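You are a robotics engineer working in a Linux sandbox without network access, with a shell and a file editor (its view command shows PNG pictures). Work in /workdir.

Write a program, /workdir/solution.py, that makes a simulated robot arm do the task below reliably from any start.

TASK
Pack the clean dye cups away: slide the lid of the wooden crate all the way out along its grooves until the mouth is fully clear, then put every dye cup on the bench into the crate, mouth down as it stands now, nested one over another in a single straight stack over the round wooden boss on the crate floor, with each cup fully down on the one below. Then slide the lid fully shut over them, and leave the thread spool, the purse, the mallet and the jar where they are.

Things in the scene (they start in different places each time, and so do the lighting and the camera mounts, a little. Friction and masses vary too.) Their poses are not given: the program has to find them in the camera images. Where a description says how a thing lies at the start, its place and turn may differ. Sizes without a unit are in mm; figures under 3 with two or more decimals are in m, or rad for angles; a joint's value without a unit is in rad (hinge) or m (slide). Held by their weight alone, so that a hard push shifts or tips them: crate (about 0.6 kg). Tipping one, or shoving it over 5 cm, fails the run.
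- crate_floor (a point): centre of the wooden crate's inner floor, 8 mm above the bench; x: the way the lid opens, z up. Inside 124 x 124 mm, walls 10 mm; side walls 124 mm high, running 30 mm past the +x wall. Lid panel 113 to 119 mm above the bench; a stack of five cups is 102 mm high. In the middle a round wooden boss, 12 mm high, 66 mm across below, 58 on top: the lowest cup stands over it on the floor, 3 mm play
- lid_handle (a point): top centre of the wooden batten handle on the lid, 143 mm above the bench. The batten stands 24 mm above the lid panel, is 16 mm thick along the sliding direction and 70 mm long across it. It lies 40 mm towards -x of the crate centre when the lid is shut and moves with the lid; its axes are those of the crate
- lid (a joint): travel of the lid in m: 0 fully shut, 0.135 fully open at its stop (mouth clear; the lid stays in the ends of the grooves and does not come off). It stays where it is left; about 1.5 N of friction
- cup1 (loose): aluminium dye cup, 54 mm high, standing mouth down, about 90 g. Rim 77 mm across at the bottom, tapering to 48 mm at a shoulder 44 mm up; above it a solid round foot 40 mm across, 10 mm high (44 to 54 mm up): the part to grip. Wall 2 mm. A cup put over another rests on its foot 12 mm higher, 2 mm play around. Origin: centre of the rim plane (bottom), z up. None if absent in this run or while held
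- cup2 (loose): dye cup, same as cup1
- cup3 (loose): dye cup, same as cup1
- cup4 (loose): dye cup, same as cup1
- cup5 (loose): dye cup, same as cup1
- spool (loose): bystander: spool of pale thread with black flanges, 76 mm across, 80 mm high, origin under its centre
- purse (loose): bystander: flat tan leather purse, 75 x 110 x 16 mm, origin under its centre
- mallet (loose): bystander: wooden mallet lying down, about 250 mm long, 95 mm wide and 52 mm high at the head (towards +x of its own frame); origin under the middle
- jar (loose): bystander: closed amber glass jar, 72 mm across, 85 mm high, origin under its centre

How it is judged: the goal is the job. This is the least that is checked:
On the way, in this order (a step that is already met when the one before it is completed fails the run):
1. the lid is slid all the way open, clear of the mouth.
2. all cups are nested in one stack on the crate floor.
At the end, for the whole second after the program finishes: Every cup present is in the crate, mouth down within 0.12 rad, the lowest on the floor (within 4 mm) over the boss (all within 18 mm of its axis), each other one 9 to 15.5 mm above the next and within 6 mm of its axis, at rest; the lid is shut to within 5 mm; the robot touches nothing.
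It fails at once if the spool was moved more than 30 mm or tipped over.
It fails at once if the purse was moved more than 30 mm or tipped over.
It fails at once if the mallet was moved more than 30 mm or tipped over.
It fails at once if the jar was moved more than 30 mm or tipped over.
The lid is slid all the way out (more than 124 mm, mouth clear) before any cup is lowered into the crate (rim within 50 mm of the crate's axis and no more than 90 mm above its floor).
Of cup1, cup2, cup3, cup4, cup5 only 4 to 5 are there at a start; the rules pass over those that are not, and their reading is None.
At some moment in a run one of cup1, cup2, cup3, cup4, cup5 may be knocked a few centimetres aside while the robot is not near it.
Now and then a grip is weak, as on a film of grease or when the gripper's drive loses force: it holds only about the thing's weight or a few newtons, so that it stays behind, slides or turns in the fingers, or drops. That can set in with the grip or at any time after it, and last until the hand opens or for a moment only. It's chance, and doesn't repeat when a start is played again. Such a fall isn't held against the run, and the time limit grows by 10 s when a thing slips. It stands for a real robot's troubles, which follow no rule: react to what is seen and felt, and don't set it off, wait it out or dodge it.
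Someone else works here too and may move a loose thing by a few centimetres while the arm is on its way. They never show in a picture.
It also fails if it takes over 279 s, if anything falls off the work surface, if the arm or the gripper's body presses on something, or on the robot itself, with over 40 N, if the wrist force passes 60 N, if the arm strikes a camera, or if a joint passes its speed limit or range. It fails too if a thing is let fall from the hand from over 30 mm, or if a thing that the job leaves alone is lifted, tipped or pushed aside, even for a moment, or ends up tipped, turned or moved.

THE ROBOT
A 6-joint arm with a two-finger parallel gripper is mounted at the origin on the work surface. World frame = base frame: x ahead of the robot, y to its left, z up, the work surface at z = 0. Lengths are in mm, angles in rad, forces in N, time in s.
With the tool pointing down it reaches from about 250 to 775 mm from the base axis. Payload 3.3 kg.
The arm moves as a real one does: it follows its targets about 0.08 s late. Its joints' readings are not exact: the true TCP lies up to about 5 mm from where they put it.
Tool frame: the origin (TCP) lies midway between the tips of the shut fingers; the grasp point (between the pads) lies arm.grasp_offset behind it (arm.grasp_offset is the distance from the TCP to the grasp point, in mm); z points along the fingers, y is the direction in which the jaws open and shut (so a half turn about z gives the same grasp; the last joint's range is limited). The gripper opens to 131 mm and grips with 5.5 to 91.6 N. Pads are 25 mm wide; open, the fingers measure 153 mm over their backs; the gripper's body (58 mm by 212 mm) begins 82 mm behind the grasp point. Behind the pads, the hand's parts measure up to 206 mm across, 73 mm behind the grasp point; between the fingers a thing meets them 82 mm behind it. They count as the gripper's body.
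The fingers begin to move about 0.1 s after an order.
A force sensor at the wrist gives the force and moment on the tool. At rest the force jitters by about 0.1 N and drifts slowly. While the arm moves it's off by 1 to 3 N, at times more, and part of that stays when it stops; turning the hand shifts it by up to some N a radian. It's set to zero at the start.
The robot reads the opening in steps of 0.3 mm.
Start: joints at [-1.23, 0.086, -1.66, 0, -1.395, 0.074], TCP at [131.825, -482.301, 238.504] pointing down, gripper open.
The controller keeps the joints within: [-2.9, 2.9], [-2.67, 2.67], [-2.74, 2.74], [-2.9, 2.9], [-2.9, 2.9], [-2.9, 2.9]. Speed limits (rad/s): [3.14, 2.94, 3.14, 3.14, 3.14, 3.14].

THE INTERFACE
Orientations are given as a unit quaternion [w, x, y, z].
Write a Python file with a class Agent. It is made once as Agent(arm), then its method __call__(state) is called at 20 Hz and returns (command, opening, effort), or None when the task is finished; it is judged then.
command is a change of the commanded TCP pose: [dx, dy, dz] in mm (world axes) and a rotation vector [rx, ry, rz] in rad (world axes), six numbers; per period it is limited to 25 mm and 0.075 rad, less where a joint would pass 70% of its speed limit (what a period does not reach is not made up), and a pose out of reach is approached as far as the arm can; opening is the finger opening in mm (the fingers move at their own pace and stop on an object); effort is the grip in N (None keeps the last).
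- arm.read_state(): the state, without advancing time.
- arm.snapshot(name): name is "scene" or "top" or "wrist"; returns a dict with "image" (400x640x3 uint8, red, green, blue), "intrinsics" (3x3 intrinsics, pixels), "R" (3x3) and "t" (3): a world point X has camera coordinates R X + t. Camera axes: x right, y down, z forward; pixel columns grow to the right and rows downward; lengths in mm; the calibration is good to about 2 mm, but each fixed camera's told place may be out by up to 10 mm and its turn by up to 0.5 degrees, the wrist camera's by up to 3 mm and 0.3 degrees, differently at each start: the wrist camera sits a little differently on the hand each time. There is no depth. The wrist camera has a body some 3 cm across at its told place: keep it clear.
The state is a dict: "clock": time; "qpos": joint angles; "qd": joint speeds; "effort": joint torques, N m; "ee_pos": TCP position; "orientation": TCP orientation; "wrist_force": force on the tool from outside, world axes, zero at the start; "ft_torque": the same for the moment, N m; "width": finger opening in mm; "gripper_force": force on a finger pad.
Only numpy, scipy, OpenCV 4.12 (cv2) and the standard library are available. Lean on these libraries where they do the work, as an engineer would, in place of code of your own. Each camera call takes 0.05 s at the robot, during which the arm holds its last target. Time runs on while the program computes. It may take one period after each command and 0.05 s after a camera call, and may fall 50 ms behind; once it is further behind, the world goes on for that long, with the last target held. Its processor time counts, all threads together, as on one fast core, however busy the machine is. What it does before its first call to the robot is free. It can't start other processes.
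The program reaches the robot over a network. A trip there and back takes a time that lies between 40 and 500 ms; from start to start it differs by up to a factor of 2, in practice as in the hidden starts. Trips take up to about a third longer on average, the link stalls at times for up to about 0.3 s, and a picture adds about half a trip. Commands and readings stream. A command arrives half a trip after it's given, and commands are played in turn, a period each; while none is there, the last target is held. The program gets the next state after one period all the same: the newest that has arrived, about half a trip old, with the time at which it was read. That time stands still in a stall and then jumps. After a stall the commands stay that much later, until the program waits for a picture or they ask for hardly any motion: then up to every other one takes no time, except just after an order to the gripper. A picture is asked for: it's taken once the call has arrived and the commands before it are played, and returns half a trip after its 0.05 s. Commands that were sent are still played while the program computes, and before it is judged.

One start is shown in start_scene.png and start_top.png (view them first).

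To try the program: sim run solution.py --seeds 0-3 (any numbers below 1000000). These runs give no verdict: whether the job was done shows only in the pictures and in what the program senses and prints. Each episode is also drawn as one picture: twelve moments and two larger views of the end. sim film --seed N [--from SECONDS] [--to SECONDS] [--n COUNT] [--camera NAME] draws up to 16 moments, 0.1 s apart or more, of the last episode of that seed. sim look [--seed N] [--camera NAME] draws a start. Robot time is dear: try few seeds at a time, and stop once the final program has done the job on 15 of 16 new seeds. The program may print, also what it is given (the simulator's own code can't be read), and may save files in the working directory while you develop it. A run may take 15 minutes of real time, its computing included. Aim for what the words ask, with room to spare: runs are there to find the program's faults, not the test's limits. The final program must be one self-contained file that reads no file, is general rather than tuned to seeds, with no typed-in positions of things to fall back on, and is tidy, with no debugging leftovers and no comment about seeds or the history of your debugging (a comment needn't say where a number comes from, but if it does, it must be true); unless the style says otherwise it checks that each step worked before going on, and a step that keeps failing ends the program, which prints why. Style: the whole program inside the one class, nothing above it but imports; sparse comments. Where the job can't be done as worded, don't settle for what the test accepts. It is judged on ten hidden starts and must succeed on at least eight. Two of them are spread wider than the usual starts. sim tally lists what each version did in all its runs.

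View /workdir/start_scene.png

View /workdir/start_top.png

```bash
cd /workdir; ls -la; sim --help; sim run --help; sim look --help; sim film --help; nproc; python3 -V
```

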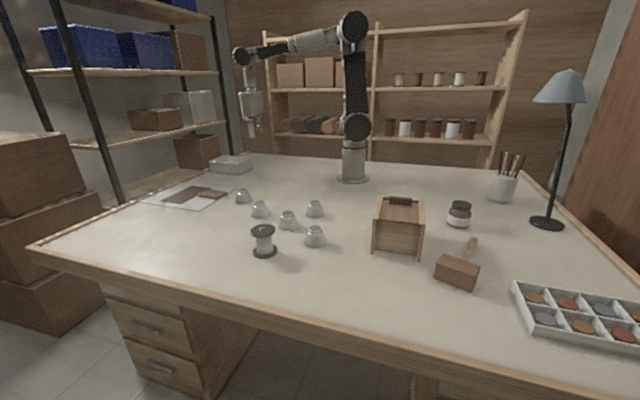

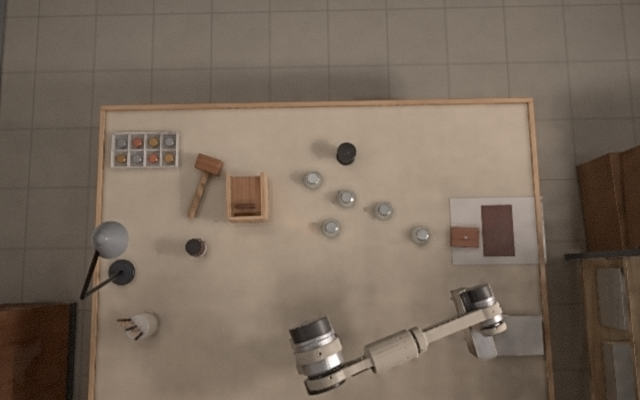

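```text
total 668
drwxr-xr-x  3 agent agent   4096 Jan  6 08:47 .
drwxr-xr-x 23 root  root    4096 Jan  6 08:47 ..
drwxr-xr-x  2 agent agent   4096 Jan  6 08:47 pics
-rw-r--r--  1 agent agent 363930 Jan  1  1970 start_scene.png
-rw-r--r--  1 agent agent 304765 Jan  1  1970 start_top.png
usage: sim [-h] {run,look,film,tally} ...

positional arguments:
  {run,look,film,tally}

options:
  -h, --help            show this help message and exit
usage: sim run [-h] [--seeds SEEDS] [--film] program

positional arguments:
  program

options:
  -h, --help     show this help message and exit
  --seeds SEEDS
  --film
usage: sim look [-h] [--seed SEED] [--camera CAMERA]

options:
  -h, --help       show this help message and exit
  --seed SEED
  --camera CAMERA
usage: sim film [-h] [--seed SEED] [--from START] [--to STOP] [--n N]
                [--camera CAMERA]

options:
  -h, --help       show this help message and exit
  --seed SEED
  --from START
  --to STOP
  --n N
  --camera CAMERA
4
Python 3.13.15
```

```bash
cd /workdir; for s in 0 1 2 3 4 5 6 7; do sim look --seed $s --camera top; done; sim look --seed 0 --camera wrist; ls pics; python3 -c "import cv2,scipy,matplotlib"
```

```text
picture: /workdir/pics/look_1.png
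picture: /workdir/pics/look_2.png
picture: /workdir/pics/look_3.png
picture: /workdir/pics/look_4.png
picture: /workdir/pics/look_5.png
picture: /workdir/pics/look_6.png
picture: /workdir/pics/look_7.png
picture: /workdir/pics/look_8.png
picture: /workdir/pics/look_9.png
look_1.png
look_2.png
look_3.png
look_4.png
look_5.png
look_6.png
look_7.png
look_8.png
look_9.png
Traceback (most recent call last):
  File "<string>", line 1, in <module>
    import cv2,scipy,matplotlib
ModuleNotFoundError: No module named 'matplotlib'
```

```bash
cd /workdir; python3 -c "
import cv2,numpy as np
I=[cv2.imread(f'pics/look_{i}.png') for i in range(1,9)]
print(I[0].shape)
cv2.imwrite('m.png',np.vstack([np.hstack(I[i:i+2]) for i in range(0,8,2)]))"
```

View /workdir/m.png

View /workdir/pics/look_9.png

```text
(400, 640, 3)
```

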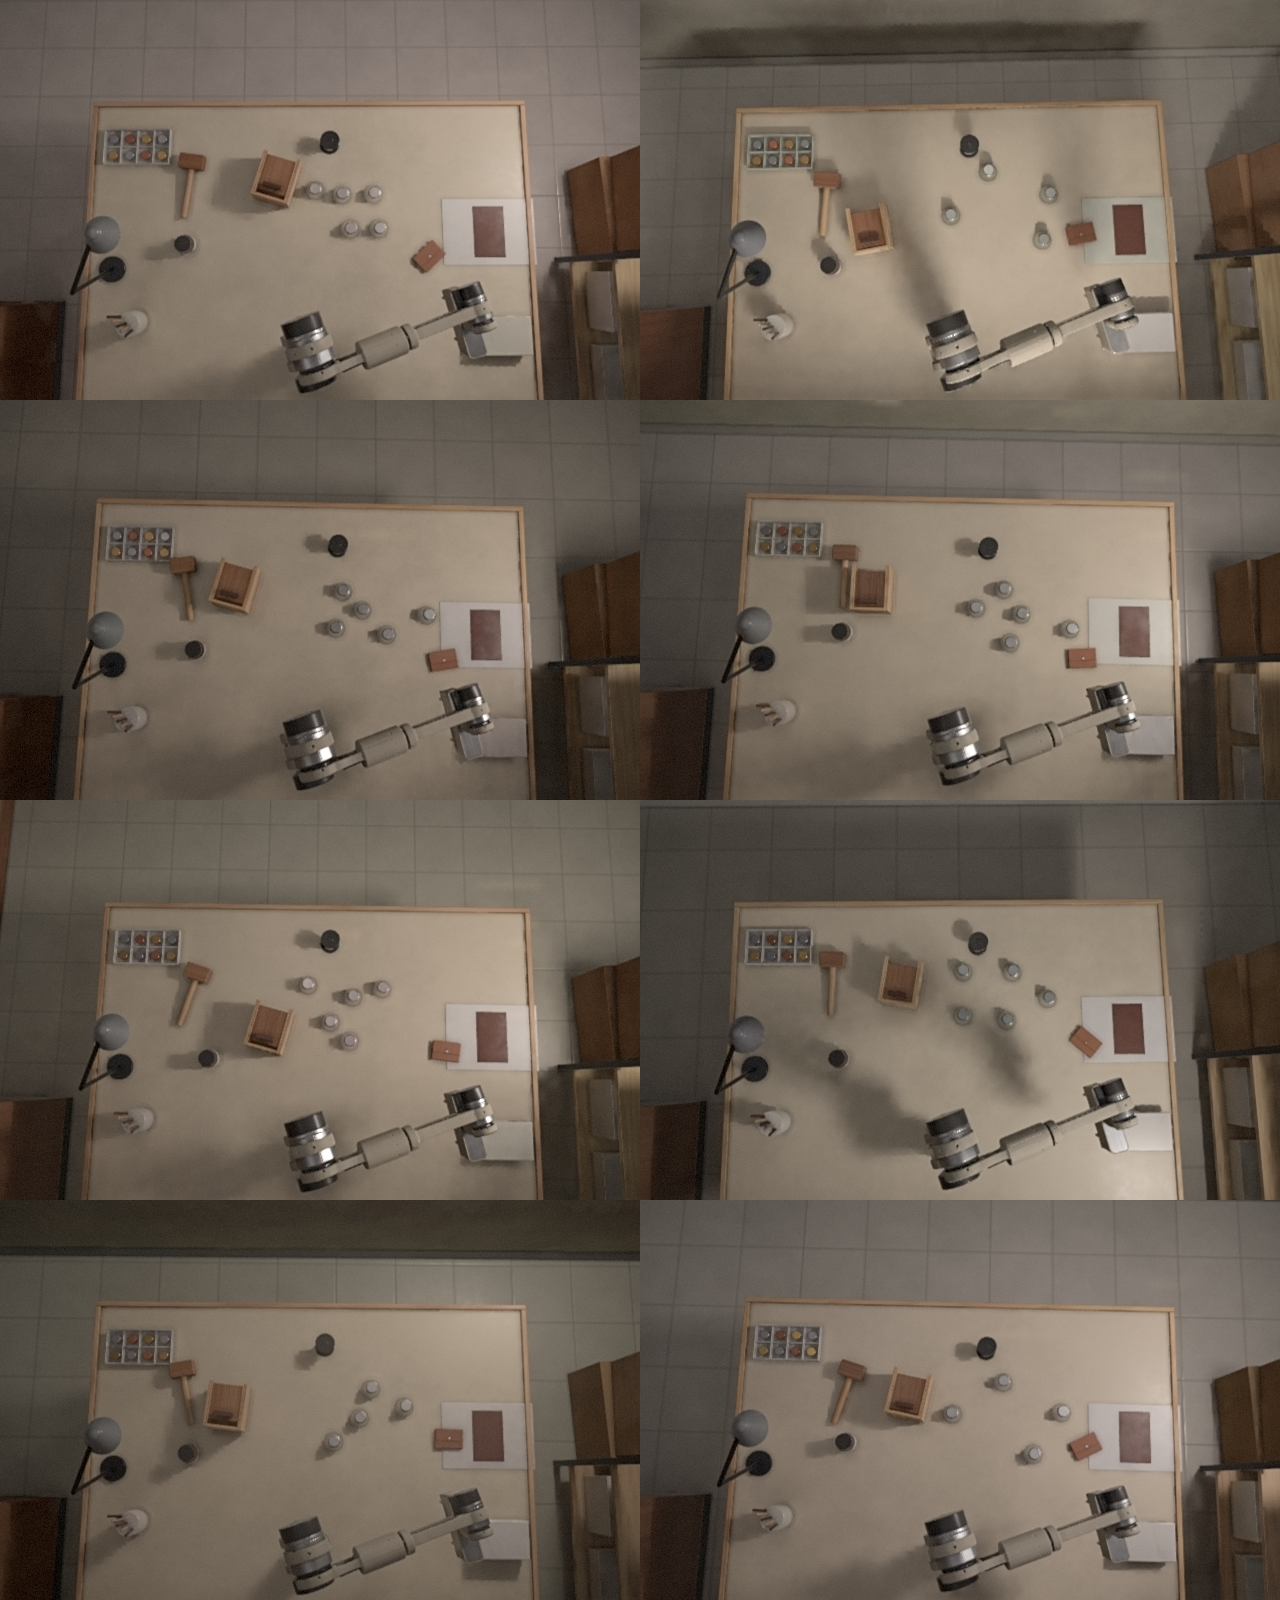

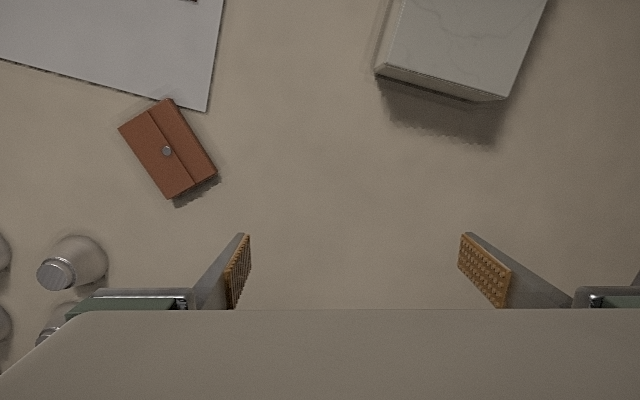

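```bash
cd /workdir; mkdir -p data; cat > probe.py <<'E'
import numpy as np, pickle,time
from scipy.spatial.transform import Rotation as Ro
class Agent:
    def __init__(s,arm): s.arm=arm
    def __call__(s,st):
        np.set_printoptions(precision=3,suppress=True)
        print(st,s.arm.grasp_offset,[a for a in dir(s.arm) if a[0]!='_'])
        d={}
        Rt=Ro.from_quat(st['orientation'],scalar_first=True).as_matrix();print(Rt)
        for n in ('top','scene','wrist'):
            c=d[n]=s.arm.snapshot(n);print(n,c.keys(),c['intrinsics'],c['R'],-c['R'].T@c['t'],s.arm.read_state()['clock'])
        print(Rt.T@c['R'].T,Rt.T@(-c['R'].T@c['t']-st['ee_pos']))
        pickle.dump(d,open('data/p0.pkl','wb'))
E
sim run probe.py --seeds 0
```

```text
seed 0: ran (1.88 s)
  peaks (forces smoothed over 0.04 s; joint_speed as a share of its limit): {'wrist_N': 0.03, 'joint_speed': 0.0}
  printed:
    {'clock': 0.0, 'qpos': array([-1.23 ,  0.086, -1.661,  0.   , -1.395,  0.074]), 'qd': array([ 0.   , -0.   , -0.001, -0.   ,  0.   , -0.   ]), 'effort': array([  0.009, -28.426,  22.999,  -0.967,  -0.019,   0.005]), 'ee_pos': array([ 131.785, -482.076,  238.077]), 'orientation': array([-0.   ,  0.795, -0.607, -0.   ]), 'wrist_force': array([0., 0., 0.]), 'ft_torque': array([-0.   , -0.001,  0.   ]), 'gripper_force': 0.0, 'width': 131.216} 11.5 ['PlanningError', 'grasp_offset', 'read_state', 'snapshot']
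    [[ 0.264 -0.965 -0.   ]
     [-0.965 -0.264  0.001]
     [-0.001 -0.    -1.   ]]
    top dict_keys(['image', 'intrinsics', 'R', 't']) [[533.83    0.    313.68 ]
     [  0.    533.83  196.931]
     [  0.      0.      1.   ]] [[-0.01  -1.    -0.   ]
     [-0.989  0.01  -0.146]
     [ 0.146 -0.001 -0.989]] [ 275.639  -14.193 2086.217] 0.1417
    scene dict_keys(['image', 'intrinsics', 'R', 't']) [[273.748   0.    317.159]
     [  0.    273.748 199.715]
     [  0.      0.      1.   ]] [[-0.319  0.948  0.011]
     [ 0.423  0.152 -0.893]
     [-0.848 -0.28  -0.449]] [1345.658  259.284  523.242] 0.3417
    wrist dict_keys(['image', 'intrinsics', 'R', 't']) [[312.379   0.    314.787]
     [  0.    312.379 200.485]
     [  0.      0.      1.   ]] [[-0.964 -0.264 -0.001]
     [-0.255  0.928  0.272]
     [-0.071  0.262 -0.962]] [ 176.365 -555.719  420.88 ] 0.5333
    [[ 0.001 -0.963 -0.271]
     [ 1.     0.001 -0.001]
     [ 0.001 -0.271  0.963]] [  82.627  -23.597 -182.875]
1 run
```

```bash
cd /workdir; cat > base.py <<'E'
import numpy as np, pickle,time,os
from scipy.spatial.transform import Rotation as Ro
class Base:
    def __init__(s,arm):
        s.arm=arm; s.g=None; s.open=131; s.eff=20; s.pics=[]; s.log=[]
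        np.set_printoptions(precision=2,suppress=True,linewidth=200)
    def __call__(s,st):
        s.st=st; s.log.append(st)
        if s.g is None:
            s.p=st['ee_pos'].copy(); s.r=Ro.from_quat(st['orientation'],scalar_first=True); s.g=s.run()
        c=next(s.g,None)
        if c is None:
            n=len([f for f in os.listdir('data') if f.startswith(s.tag)])
            pickle.dump((s.pics,s.log),open(f'data/{s.tag}{n}.pkl','wb')); print('saved',n); return None
        return c,s.open,s.eff
    def wait(s,t):
        for i in range(int(t*20)): yield np.zeros(6)
    def move(s,p,yaw,v=250,w=0.6):
        r=Ro.from_euler('z',yaw)*Ro.from_euler('x',np.pi)
        d=np.r_[np.array(p)-s.p,(r*s.r.inv()).as_rotvec()]
        n=int(20*max(1.5*np.linalg.norm(d[:3])/v,1.5*np.linalg.norm(d[3:])/1.2,.3))
        u=np.linspace(0,1,n+1);u=u*u*(3-2*u)
        for k in np.diff(u): yield d*k
        s.p=np.array(p,float);s.r=r
        yield from s.wait(w)
    def snap(s,n='wrist'):
        c=s.arm.snapshot(n);c['name']=n;c['st']=s.arm.read_state();s.pics.append(c);return c
E
cat > p1.txt <<'E'
class Agent(Base):
    tag='s'
    def run(s):
        s.snap('top');s.snap('scene');s.snap()
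        for p,y in (((400,-330,330),0),((470,-100,330),0),((470,230,330),0)):
            yield from s.move(p,y)
            c=s.snap();st=c['st'];Rt=Ro.from_quat(st['orientation'],scalar_first=True).as_matrix()
            print(st['clock'],st['ee_pos'],st['qpos'],st['wrist_force'],Rt.T@(-c['R'].T@c['t']-st['ee_pos']))
E
cat base.py p1.txt > probe.py; sim run probe.py --seeds 0-1; sim run probe.py --seeds 5-6; ls data
```

```text
seed 0: ran (9.52 s)
  peaks (forces smoothed over 0.04 s; joint_speed as a share of its limit): {'wrist_N': 1.24, 'joint_speed': 0.17}
  printed:
    3.2333 [ 400.13 -330.04  330.35] [-0.62  0.12 -1.43  0.   -1.59 -0.62] [-7.23 -3.67 -0.28] [  82.62  -23.6  -182.9 ]
    5.425 [470.05 -99.72 330.4 ] [-0.13  0.02 -1.54  0.   -1.59 -0.13] [-7.43 -3.69 -0.09] [  82.59  -23.6  -182.85]
    8.175 [469.79 230.07 330.16] [ 0.53  0.13 -1.42  0.   -1.59  0.53] [-7.06 -3.5  -0.02] [  82.63  -23.6  -182.88]
    saved 0
seed 1: ran (9.75 s)
  peaks (forces smoothed over 0.04 s; joint_speed as a share of its limit): {'wrist_N': 1.24, 'joint_speed': 0.17}
  printed:
    3.375 [ 400.13 -330.04  330.35] [-0.62  0.12 -1.43  0.   -1.59 -0.62] [1.33 5.39 0.01] [  82.62  -23.6  -182.9 ]
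    5.6083 [470.05 -99.73 330.4 ] [-0.13  0.02 -1.54  0.   -1.59 -0.13] [1.38 5.33 0.14] [  82.58  -23.61 -182.85]
    8.3917 [469.79 230.06 330.16] [ 0.53  0.13 -1.42  0.   -1.59  0.53] [1.64 5.1  0.16] [  82.64  -23.6  -182.88]
    saved 1
seed 0 drawn, picture: /workdir/pics/film_3_0.png
seed 1 drawn, picture: /workdir/pics/film_3_1.png
2 run
seed 5: ran (9.78 s)
  peaks (forces smoothed over 0.04 s; joint_speed as a share of its limit): {'wrist_N': 1.25, 'joint_speed': 0.17}
  printed:
    3.3917 [ 400.13 -330.04  330.35] [-0.62  0.12 -1.43  0.   -1.59 -0.62] [-1.9  -2.85  0.03] [  82.62  -23.61 -182.9 ]
    5.6333 [470.06 -99.73 330.41] [-0.13  0.02 -1.54  0.   -1.59 -0.13] [-1.76 -2.81 -0.08] [  82.58  -23.61 -182.84]
    8.425 [469.79 230.06 330.16] [ 0.53  0.13 -1.42  0.   -1.59  0.53] [-1.65 -2.74 -0.27] [  82.63  -23.61 -182.88]
    saved 3
seed 6: ran (9.62 s)
  peaks (forces smoothed over 0.04 s; joint_speed as a share of its limit): {'wrist_N': 1.24, 'joint_speed': 0.17}
  printed:
    3.2917 [ 400.13 -330.04  330.35] [-0.62  0.12 -1.43  0.   -1.59 -0.62] [-4.64 -1.17  0.08] [  82.62  -23.6  -182.9 ]
    5.5083 [470.05 -99.73 330.4 ] [-0.13  0.02 -1.54  0.   -1.59 -0.13] [-4.87 -1.29  0.13] [  82.58  -23.6  -182.85]
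    8.275 [469.79 230.06 330.16] [ 0.53  0.13 -1.42  0.   -1.59  0.53] [-4.56 -1.18  0.09] [  82.63  -23.6  -182.88]
    saved 2
seed 5 drawn, picture: /workdir/pics/film_5_5.png
seed 6 drawn, picture: /workdir/pics/film_5_6.png
2 run
p0.pkl
s0.pkl
s1.pkl
s2.pkl
s3.pkl
```

```bash
cd /workdir; python3 -c "
import cv2,numpy as np,pickle
rows=[]
for i in range(4):
    P,_=pickle.load(open(f'data/s{i}.pkl','rb'))
    rows.append(np.hstack([c['image'][:330,:,::-1] for c in P[3:]]))
cv2.imwrite('m.png',np.vstack(rows))"
```

View /workdir/m.png

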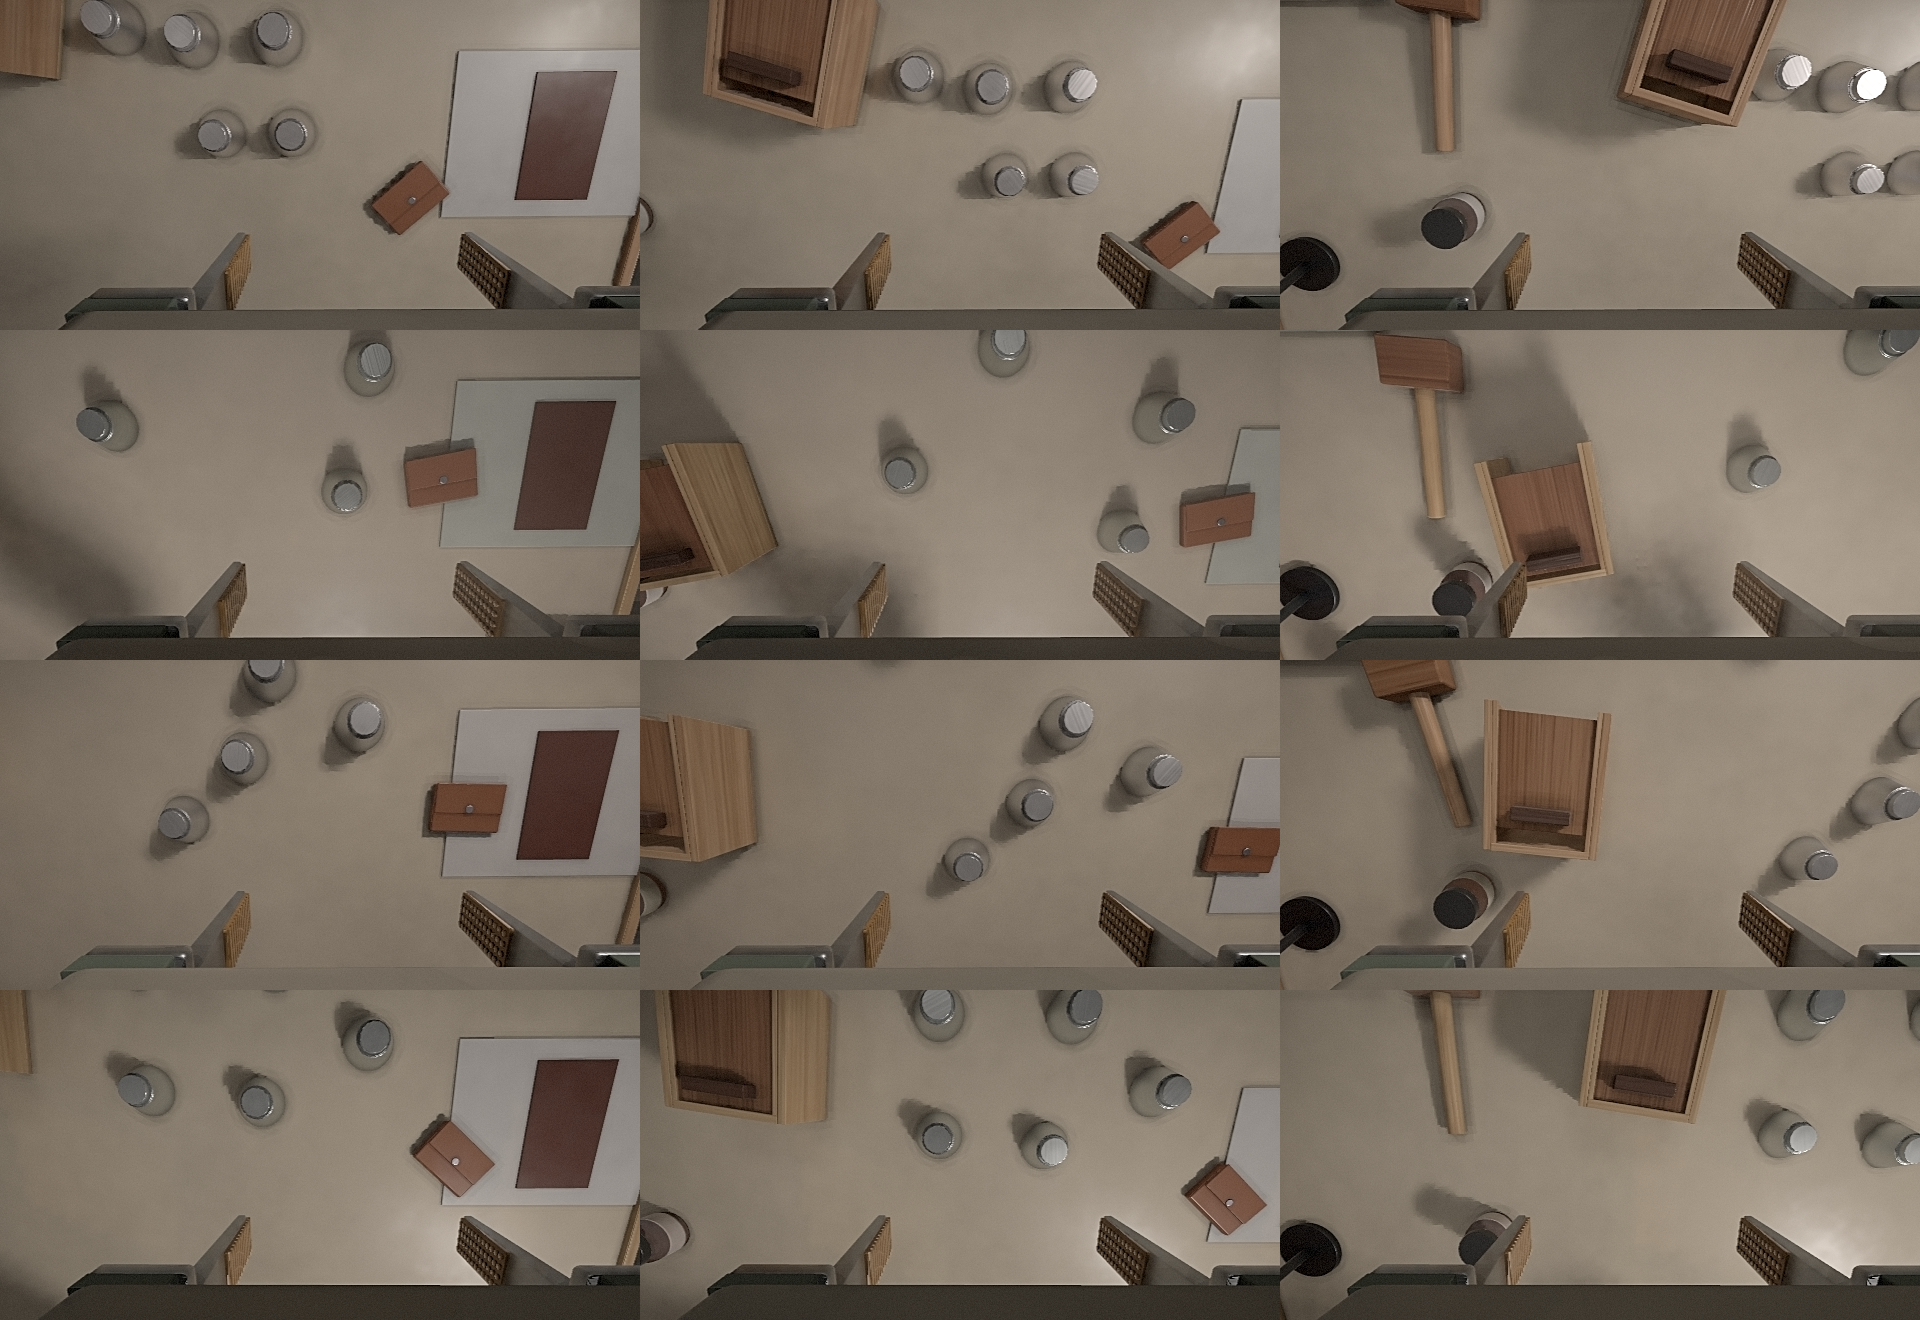

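```bash
cd /workdir; cat > u.py <<'E'
import cv2,numpy as np,pickle
np.set_printoptions(precision=2,suppress=True,linewidth=200)
def load(n): return pickle.load(open(f'data/{n}.pkl','rb'))
def rect(c,z,x0,y0,h,w,s):
    A=np.array([[0,-s,x0+s*(h-1)/2],[-s,0,y0+s*(w-1)/2],[0,0,z]])
    H=c['R']@A;H[:,2]+=c['t']
    return cv2.warpPerspective(c['image'],c['intrinsics']@H,(w,h),flags=cv2.INTER_CUBIC|cv2.WARP_INVERSE_MAP)
def grid(I,n,f='m.png'):
    I=list(I)
    while len(I)%n: I.append(I[0]*0)
    cv2.imwrite(f,np.vstack([np.hstack(I[i:i+n]) for i in range(0,len(I),n)])[:,:,::-1])
E
python3 -c "
from u import *
I=[]
for i in range(4):
    P,_=load(f's{i}');print(P[3]['intrinsics'].ravel(),P[0]['intrinsics'].ravel(),-P[0]['R'].T@P[0]['t'])
    I+=[rect(P[0],124,560,230,450,900,1),rect(P[5],124,560,230,450,900,.8)]
grid(I,2)"
```

View /workdir/m.png

```text
[312.38   0.   314.79   0.   312.38 200.48   0.     0.     1.  ] [533.83   0.   313.68   0.   533.83 196.93   0.     0.     1.  ] [ 275.64  -14.19 2086.22]
[312.38   0.   314.79   0.   312.38 200.48   0.     0.     1.  ] [533.83   0.   313.68   0.   533.83 196.93   0.     0.     1.  ] [ 253.19   -2.11 2104.1 ]
[312.38   0.   314.79   0.   312.38 200.48   0.     0.     1.  ] [533.83   0.   313.68   0.   533.83 196.93   0.     0.     1.  ] [ 290.61  -16.57 2099.86]
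[312.38   0.   314.79   0.   312.38 200.48   0.     0.     1.  ] [533.83   0.   313.68   0.   533.83 196.93   0.     0.     1.  ] [ 265.22    8.43 2094.59]
```

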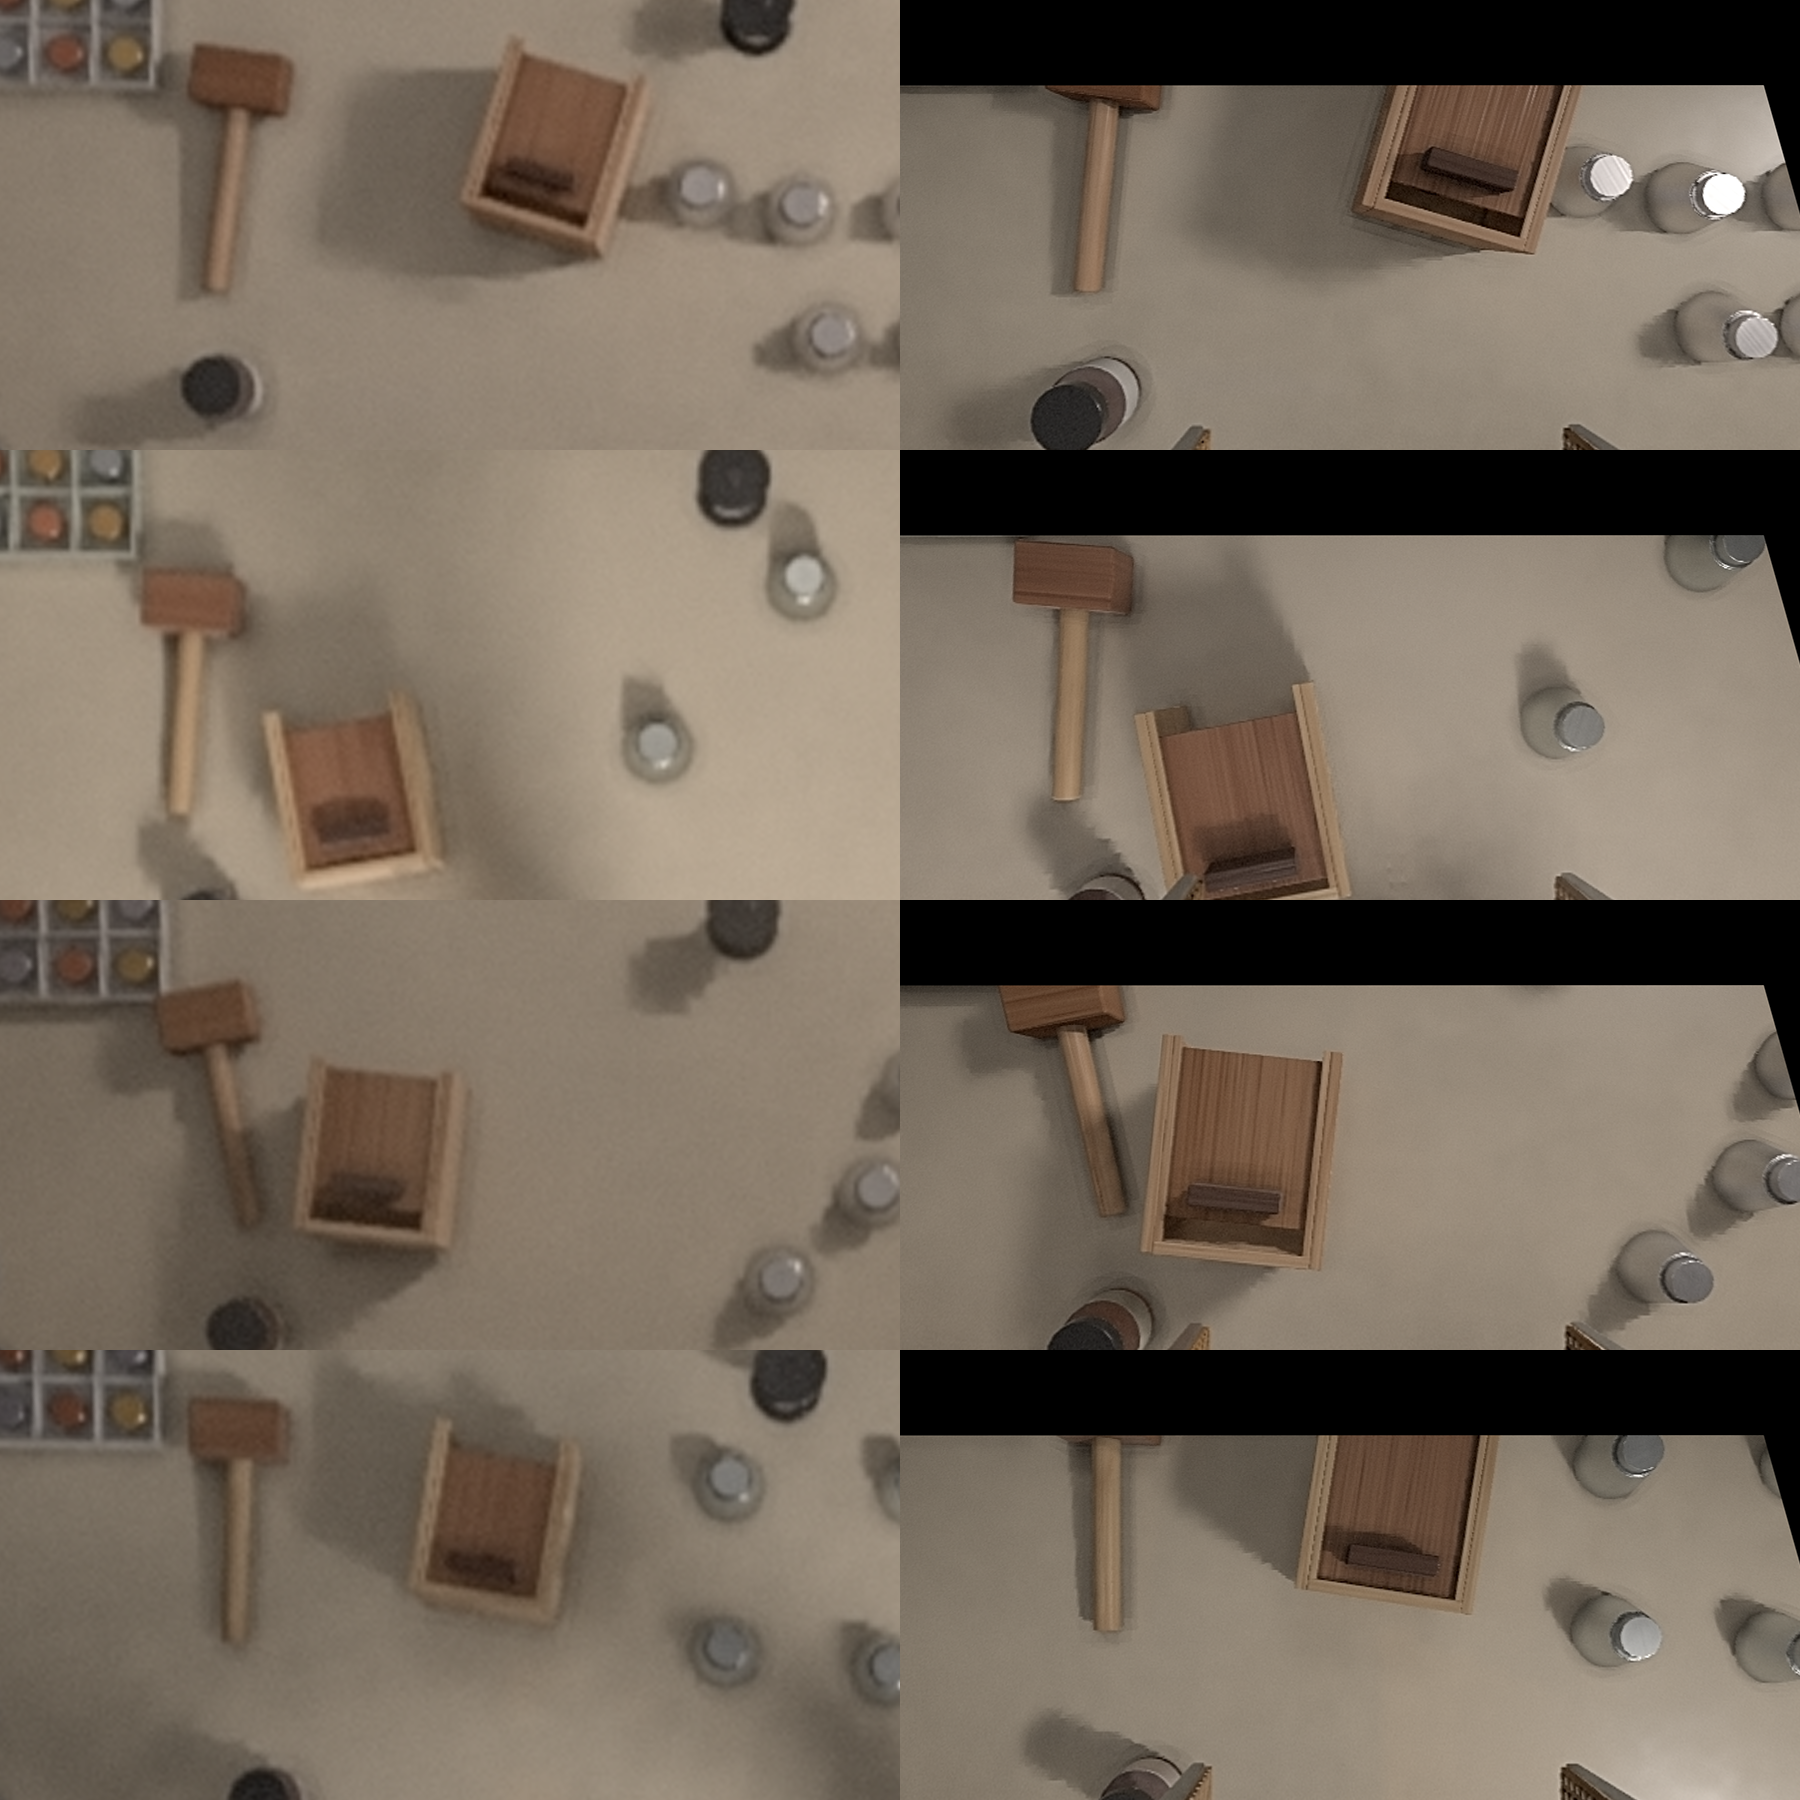

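```bash
cd /workdir; python3 -c "
from u import *
I=[]
for i in range(4):
    P,L=load(f's{i}');im=P[4]['image']
    I+=[cv2.resize(np.hstack([im[220:320,185:265],im[220:320,445:525]]),None,fx=6,fy=6,interpolation=cv2.INTER_CUBIC)]
grid(I,2)
q=np.array([s['qpos'] for s in L]);p=np.array([s['ee_pos'] for s in L])
from scipy.optimize import least_squares
def f(a):
    r=a[0]+a[1]*np.sin(-q[:,1])*1+a[2]*np.sin(q[:,2]-q[:,1])+a[3]*np.cos(q[:,2]-q[:,1])
    z=a[4]+a[1]*np.cos(q[:,1])*a[6]+a[2]*np.cos(q[:,2]-q[:,1])*a[6]-a[3]*np.sin(q[:,2]-q[:,1])*a[6]
    return np.r_[np.hypot(r,a[5])-np.hypot(p[:,0],p[:,1]),z-p[:,2]]
for s in (1,-1):
  o=least_squares(f,[0,s*400,-400,0,0,30,s]);print(o.x,o.cost)
P,L=load('s2')
grid([rect(P[5],143,520,320,600,600,.4),rect(P[4],54,520,-150,600,600,.6)],2,'m2.png')
"
```

View /workdir/m.png

View /workdir/m2.png

```text
[-160.7  -399.28 -634.42  -11.64   16.94    0.51   -0.74] 70.81909394370588
[-160.67 -399.28 -634.38  -11.64   16.92    0.02   -0.74] 70.81909181027066
```

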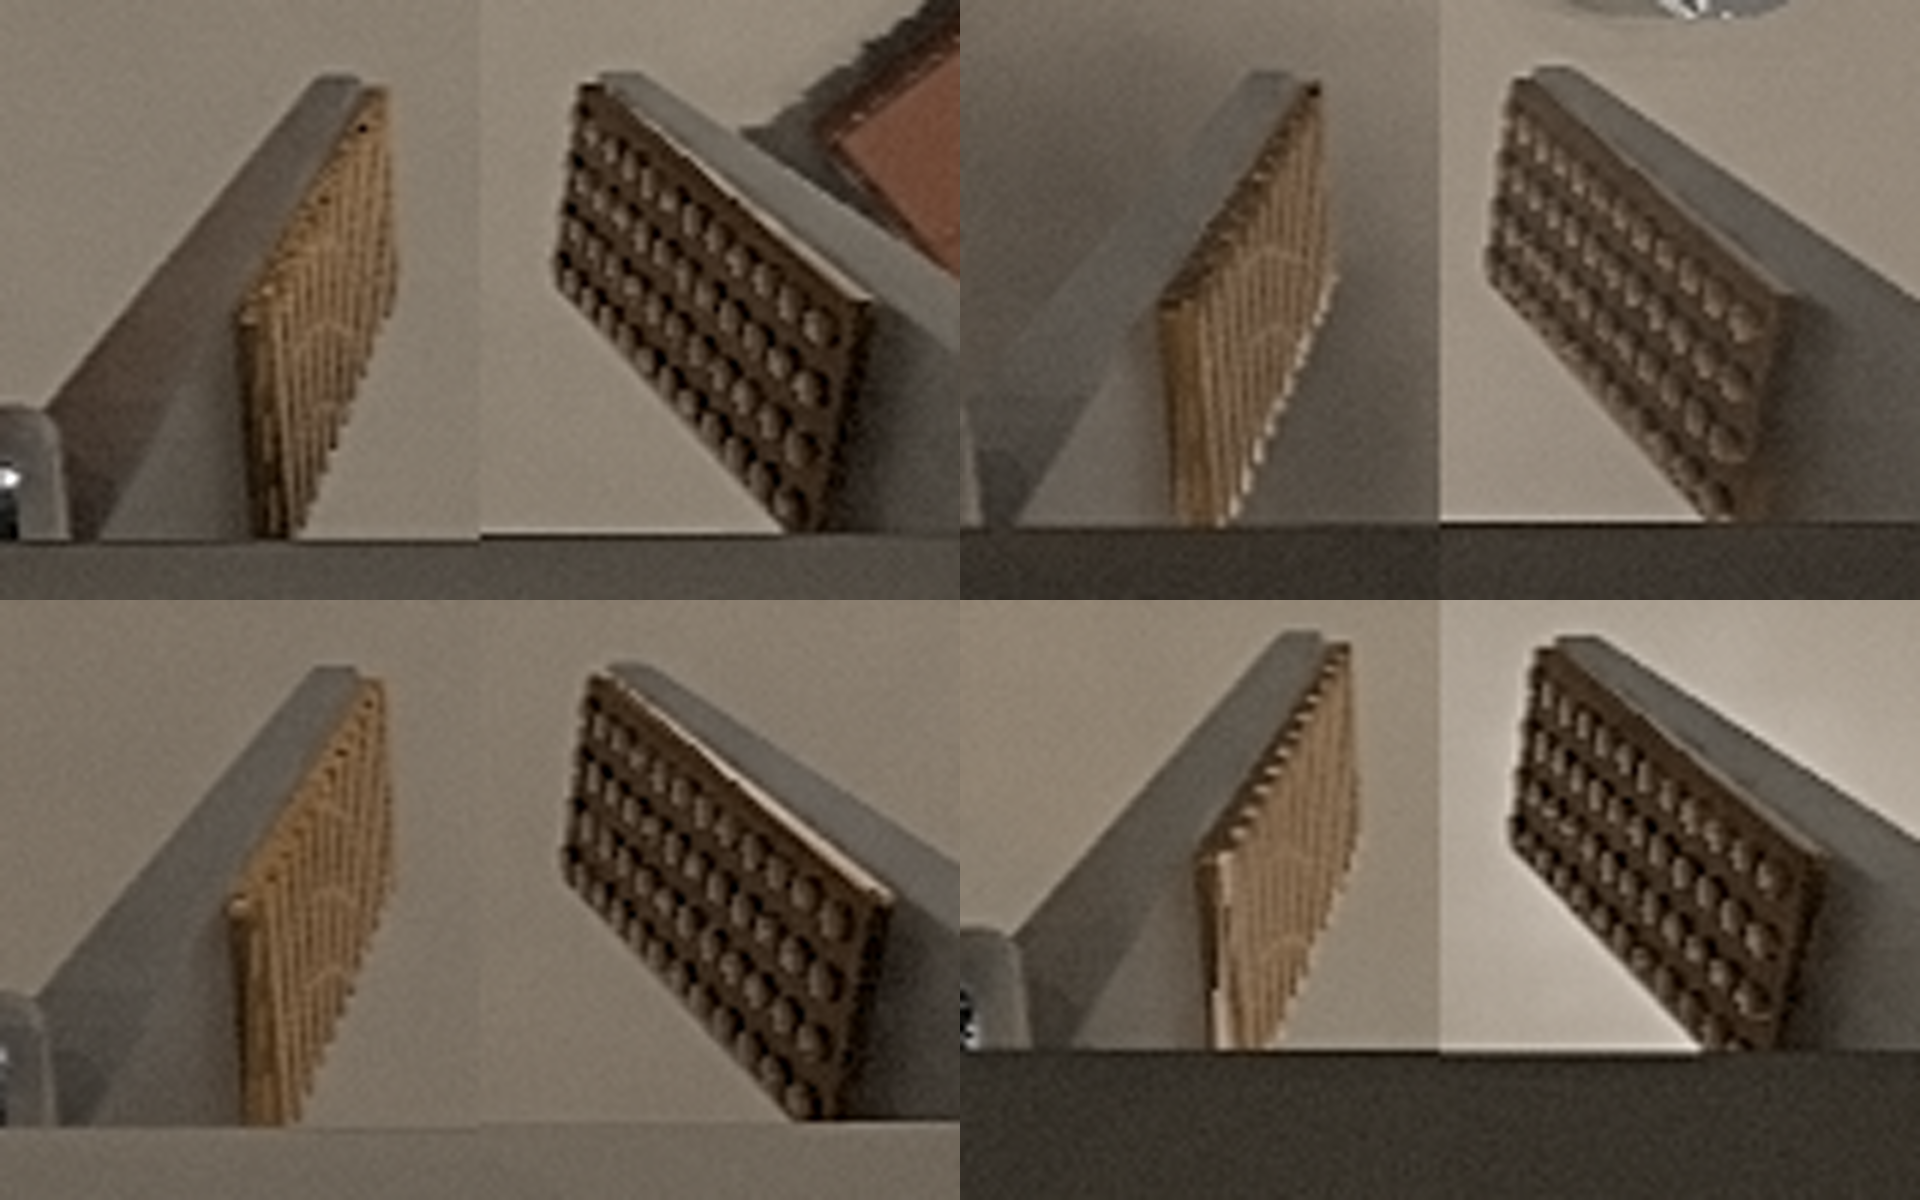

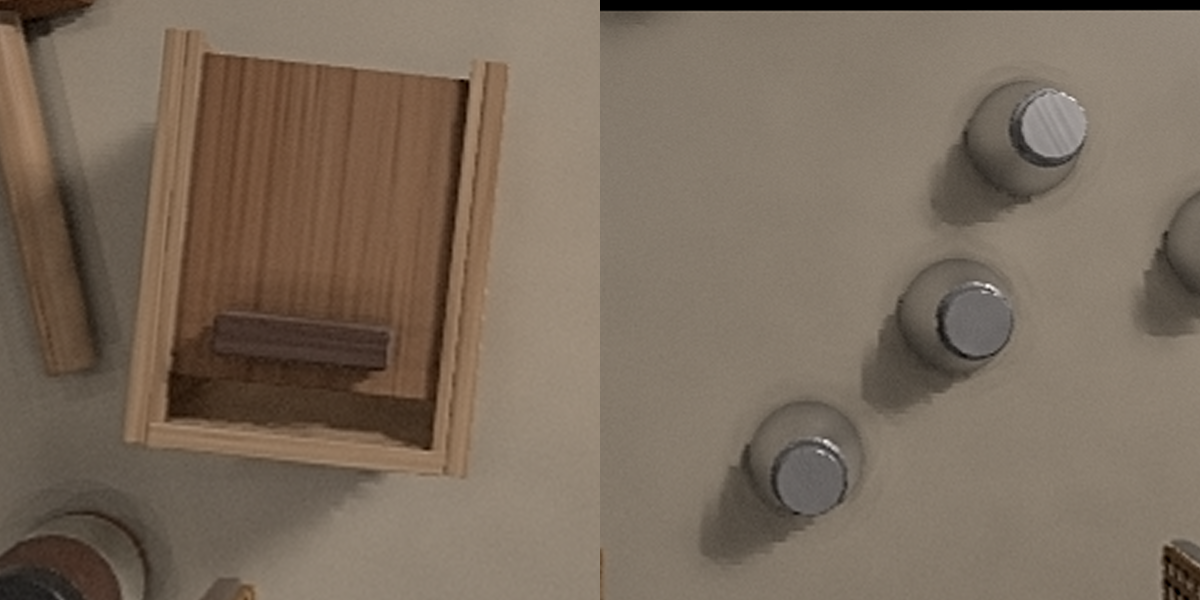

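```bash
cd /workdir; cat > p2.txt <<'E'
class Agent(Base):
    tag='m'
    def pr(s,t=''):
        st=s.st;print(t,round(st['clock'],1),s.p,st['ee_pos'],st['qpos'],st['wrist_force'],round(st['width'],1),round(st['gripper_force'],1))
    def run(s):
        yaw=np.radians(-5.5);ex=np.array([np.cos(yaw),np.sin(yaw),0]);Z=np.array([0,0,1.]);C=np.array([524,317,0.]);H=np.array([503.8,319,0])
        yield from s.move(C+Z*230,yaw); s.snap()
        yield from s.move(C+Z*180,yaw); s.snap()
        yield from s.move(H+Z*180,yaw+np.pi/2); s.snap();s.open=30
        yield from s.move(H+Z*127,yaw+np.pi/2,100); s.snap();s.pr('h')
        s.open=0;s.eff=10
        yield from s.wait(1.2);s.pr('g');s.snap()
        for d in (50,100,108,111,114,117):
            yield from s.move(H+Z*127+ex*d,yaw+np.pi/2,60);s.pr(d)
        s.snap();s.open=40
        yield from s.wait(.8);s.pr()
        yield from s.move(s.p+Z*55,yaw+np.pi/2);s.open=131;s.snap()
        yield from s.move(C+Z*200,yaw); s.snap()
        yield from s.move(C+Z*160-ex*60,yaw); s.snap()
        s.open=0
        yield from s.move((450,50,200),0)
        yield from s.move((450,50,7),0);s.pr();f=s.st['wrist_force'][2];s.snap()
        for z in np.arange(6,-8,-1.):
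            yield from s.move((450,50,z),0,w=.3);s.pr()
            if s.st['wrist_force'][2]-f>12:break
        zt=z+1;s.open=131
        yield from s.move((450,50,130),0)
        yield from s.move((413,-96.3,130),0);s.snap()
        yield from s.move((413,-96.3,75),0);s.snap();s.open=62
        yield from s.move((413,-96.3,46.5+zt),0,80);s.snap();s.pr();s.open=0;s.eff=15
        yield from s.wait(1.2);s.pr('g');s.snap()
        yield from s.move((413,-96.3,190),0);s.snap();s.pr()
        yield from s.move(C+Z*190,yaw);s.snap();s.pr()
        yield from s.move(C+Z*100,yaw,100);s.snap();s.pr()
        for z in (70,62,59,57):
            yield from s.move(C+Z*(z+zt),yaw,60);s.pr()
        s.snap();s.open=56
        yield from s.wait(.8);s.snap()
        yield from s.move(C+Z*110,yaw,100);s.snap();s.pr()
        yield from s.move(C+Z*180,yaw,100);s.open=131
        yield from s.wait(.8);s.snap();s.snap('top');s.snap('scene')
E
cat base.py p2.txt > probe.py; sim run probe.py --seeds 6
```

```text
seed 6: ran (59.42 s, 0.05 s of it while the program computed)
  peaks (forces smoothed over 0.04 s; joint_speed as a share of its limit): {'wrist_N': 14.16, 'joint_speed': 0.4}; upsets: ['cup1 knocked at 17.1 s']
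  printed:
    h 11.3 [503.8 319.  127. ] [503.52 318.51 126.69] [ 0.63  0.4  -1.53  0.   -1.21 -0.85] [-4.35 -6.44  0.14] 30.0 0.0
    g 12.7 [503.8 319.  127. ] [503.46 318.62 126.67] [ 0.63  0.4  -1.53  0.   -1.21 -0.85] [-4.36 -7.32  0.41] 16.1 10.0
    50 14.7 [553.57 314.21 127.  ] [553.72 314.13 127.4 ] [ 0.57  0.5  -1.39  0.   -1.25 -0.9 ] [-5.09 -5.8  -3.14] 15.8 10.0
    100 16.6 [603.34 309.42 127.  ] [603.58 309.11 127.37] [ 0.53  0.6  -1.24  0.   -1.3  -0.95] [-5.56 -6.13 -2.32] 15.8 10.0
    108 17.5 [611.3  308.65 127.  ] [611.97 308.39 127.25] [ 0.52  0.62 -1.21  0.   -1.31 -0.95] [-5.15 -6.01 -1.99] 15.8 10.0
    111 18.4 [614.29 308.36 127.  ] [614.22 308.01 127.54] [ 0.52  0.63 -1.2   0.   -1.31 -0.96] [-5.43 -6.47 -3.38] 15.8 10.0
    114 19.3 [617.28 308.07 127.  ] [617.7  307.84 127.38] [ 0.52  0.63 -1.19  0.   -1.32 -0.96] [-5.28 -6.08 -2.69] 15.8 10.0
    117 20.2 [620.26 307.79 127.  ] [620.3  307.43 127.42] [ 0.51  0.64 -1.18  0.   -1.32 -0.96] [-5.1  -6.8  -2.73] 15.8 10.0
     21.2 [620.26 307.79 127.  ] [620.4  307.57 127.58] [ 0.51  0.64 -1.18  0.   -1.32 -0.96] [-4.26 -6.31  0.21] 40.0 0.0
     30.3 [450.  50.   7.] [448.96  49.65   6.58] [ 0.19  0.23 -2.04  0.   -0.87  0.19] [-4.74 -1.21  0.22] 0.6 0.0
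     31.1 [450.  50.   6.] [449.83  49.83   6.58] [ 0.19  0.23 -2.04  0.   -0.87  0.19] [-4.75 -1.04  0.27] 0.6 0.0
     31.7 [450.  50.   5.] [450.42  49.94   6.22] [ 0.19  0.23 -2.04  0.   -0.86  0.19] [-4.78 -1.08 -0.19] 0.6 0.0
     32.3 [450.  50.   4.] [450.14  49.89   4.43] [ 0.19  0.24 -2.04  0.   -0.86  0.19] [-4.69 -1.16  0.2 ] 0.6 0.0
     32.9 [450.  50.   3.] [450.43  49.94   3.59] [ 0.19  0.24 -2.04  0.   -0.86  0.19] [-4.6  -0.96  0.1 ] 0.6 0.0
     33.5 [450.  50.   2.] [450.72  50.     2.75] [ 0.19  0.24 -2.04  0.   -0.86  0.19] [-4.59 -1.09  0.33] 0.6 0.0
     34.1 [450.  50.   1.] [450.84  50.     2.6 ] [ 0.19  0.24 -2.04 -0.   -0.86  0.19] [-7.3   0.77 14.06] 0.6 6.9
     39.4 [413.  -96.3  48.5] [412.58 -96.49  48.12] [-0.14  0.09 -2.09 -0.   -0.96 -0.14] [-4.63 -1.12  0.17] 62.0 0.0
    g 40.8 [413.  -96.3  48.5] [413.   -96.43  48.88] [-0.14  0.09 -2.09  0.   -0.96 -0.14] [-4.61 -1.15  0.14] 0.6 0.0
     42.4 [413.  -96.3 190. ] [412.94 -96.4  190.9 ] [-0.14 -0.08 -1.93  0.   -1.29 -0.14] [-4.41 -1.04 -0.05] 0.6 0.0
     45.8 [524. 317. 190.] [523.92 316.95 190.21] [ 0.6   0.39 -1.4  -0.   -1.35  0.7 ] [-4.28 -0.79 -0.03] 0.6 0.0
     47.9 [524. 317. 100.] [523.87 316.8  100.14] [ 0.6   0.46 -1.5  -0.   -1.18  0.7 ] [-4.26 -0.79  0.24] 0.6 0.0
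     49.4 [524. 317.  72.] [523.74 316.71  71.9 ] [ 0.6   0.49 -1.53 -0.   -1.12  0.7 ] [-4.26 -0.62 -0.06] 0.6 0.0
     50.3 [524. 317.  64.] [523.7  316.69  64.05] [ 0.6   0.5  -1.53 -0.   -1.11  0.7 ] [-4.26 -0.81  0.09] 0.6 0.0
     51.2 [524. 317.  61.] [524.09 316.95  61.54] [ 0.6   0.5  -1.53 -0.   -1.1   0.7 ] [-4.16 -0.76  0.04] 0.6 0.0
     52.1 [524. 317.  59.] [523.96 316.53  59.15] [ 0.6   0.51 -1.53 -0.   -1.1   0.7 ] [-4.35 -0.69  0.07] 0.6 0.0
     54.7 [524. 317. 110.] [524.42 316.83 111.08] [ 0.6   0.45 -1.49 -0.   -1.2   0.7 ] [-4.3  -0.79 -0.24] 55.9 0.0
    saved 0
seed 6 drawn, picture: /workdir/pics/film_6_6.png
1 run
```

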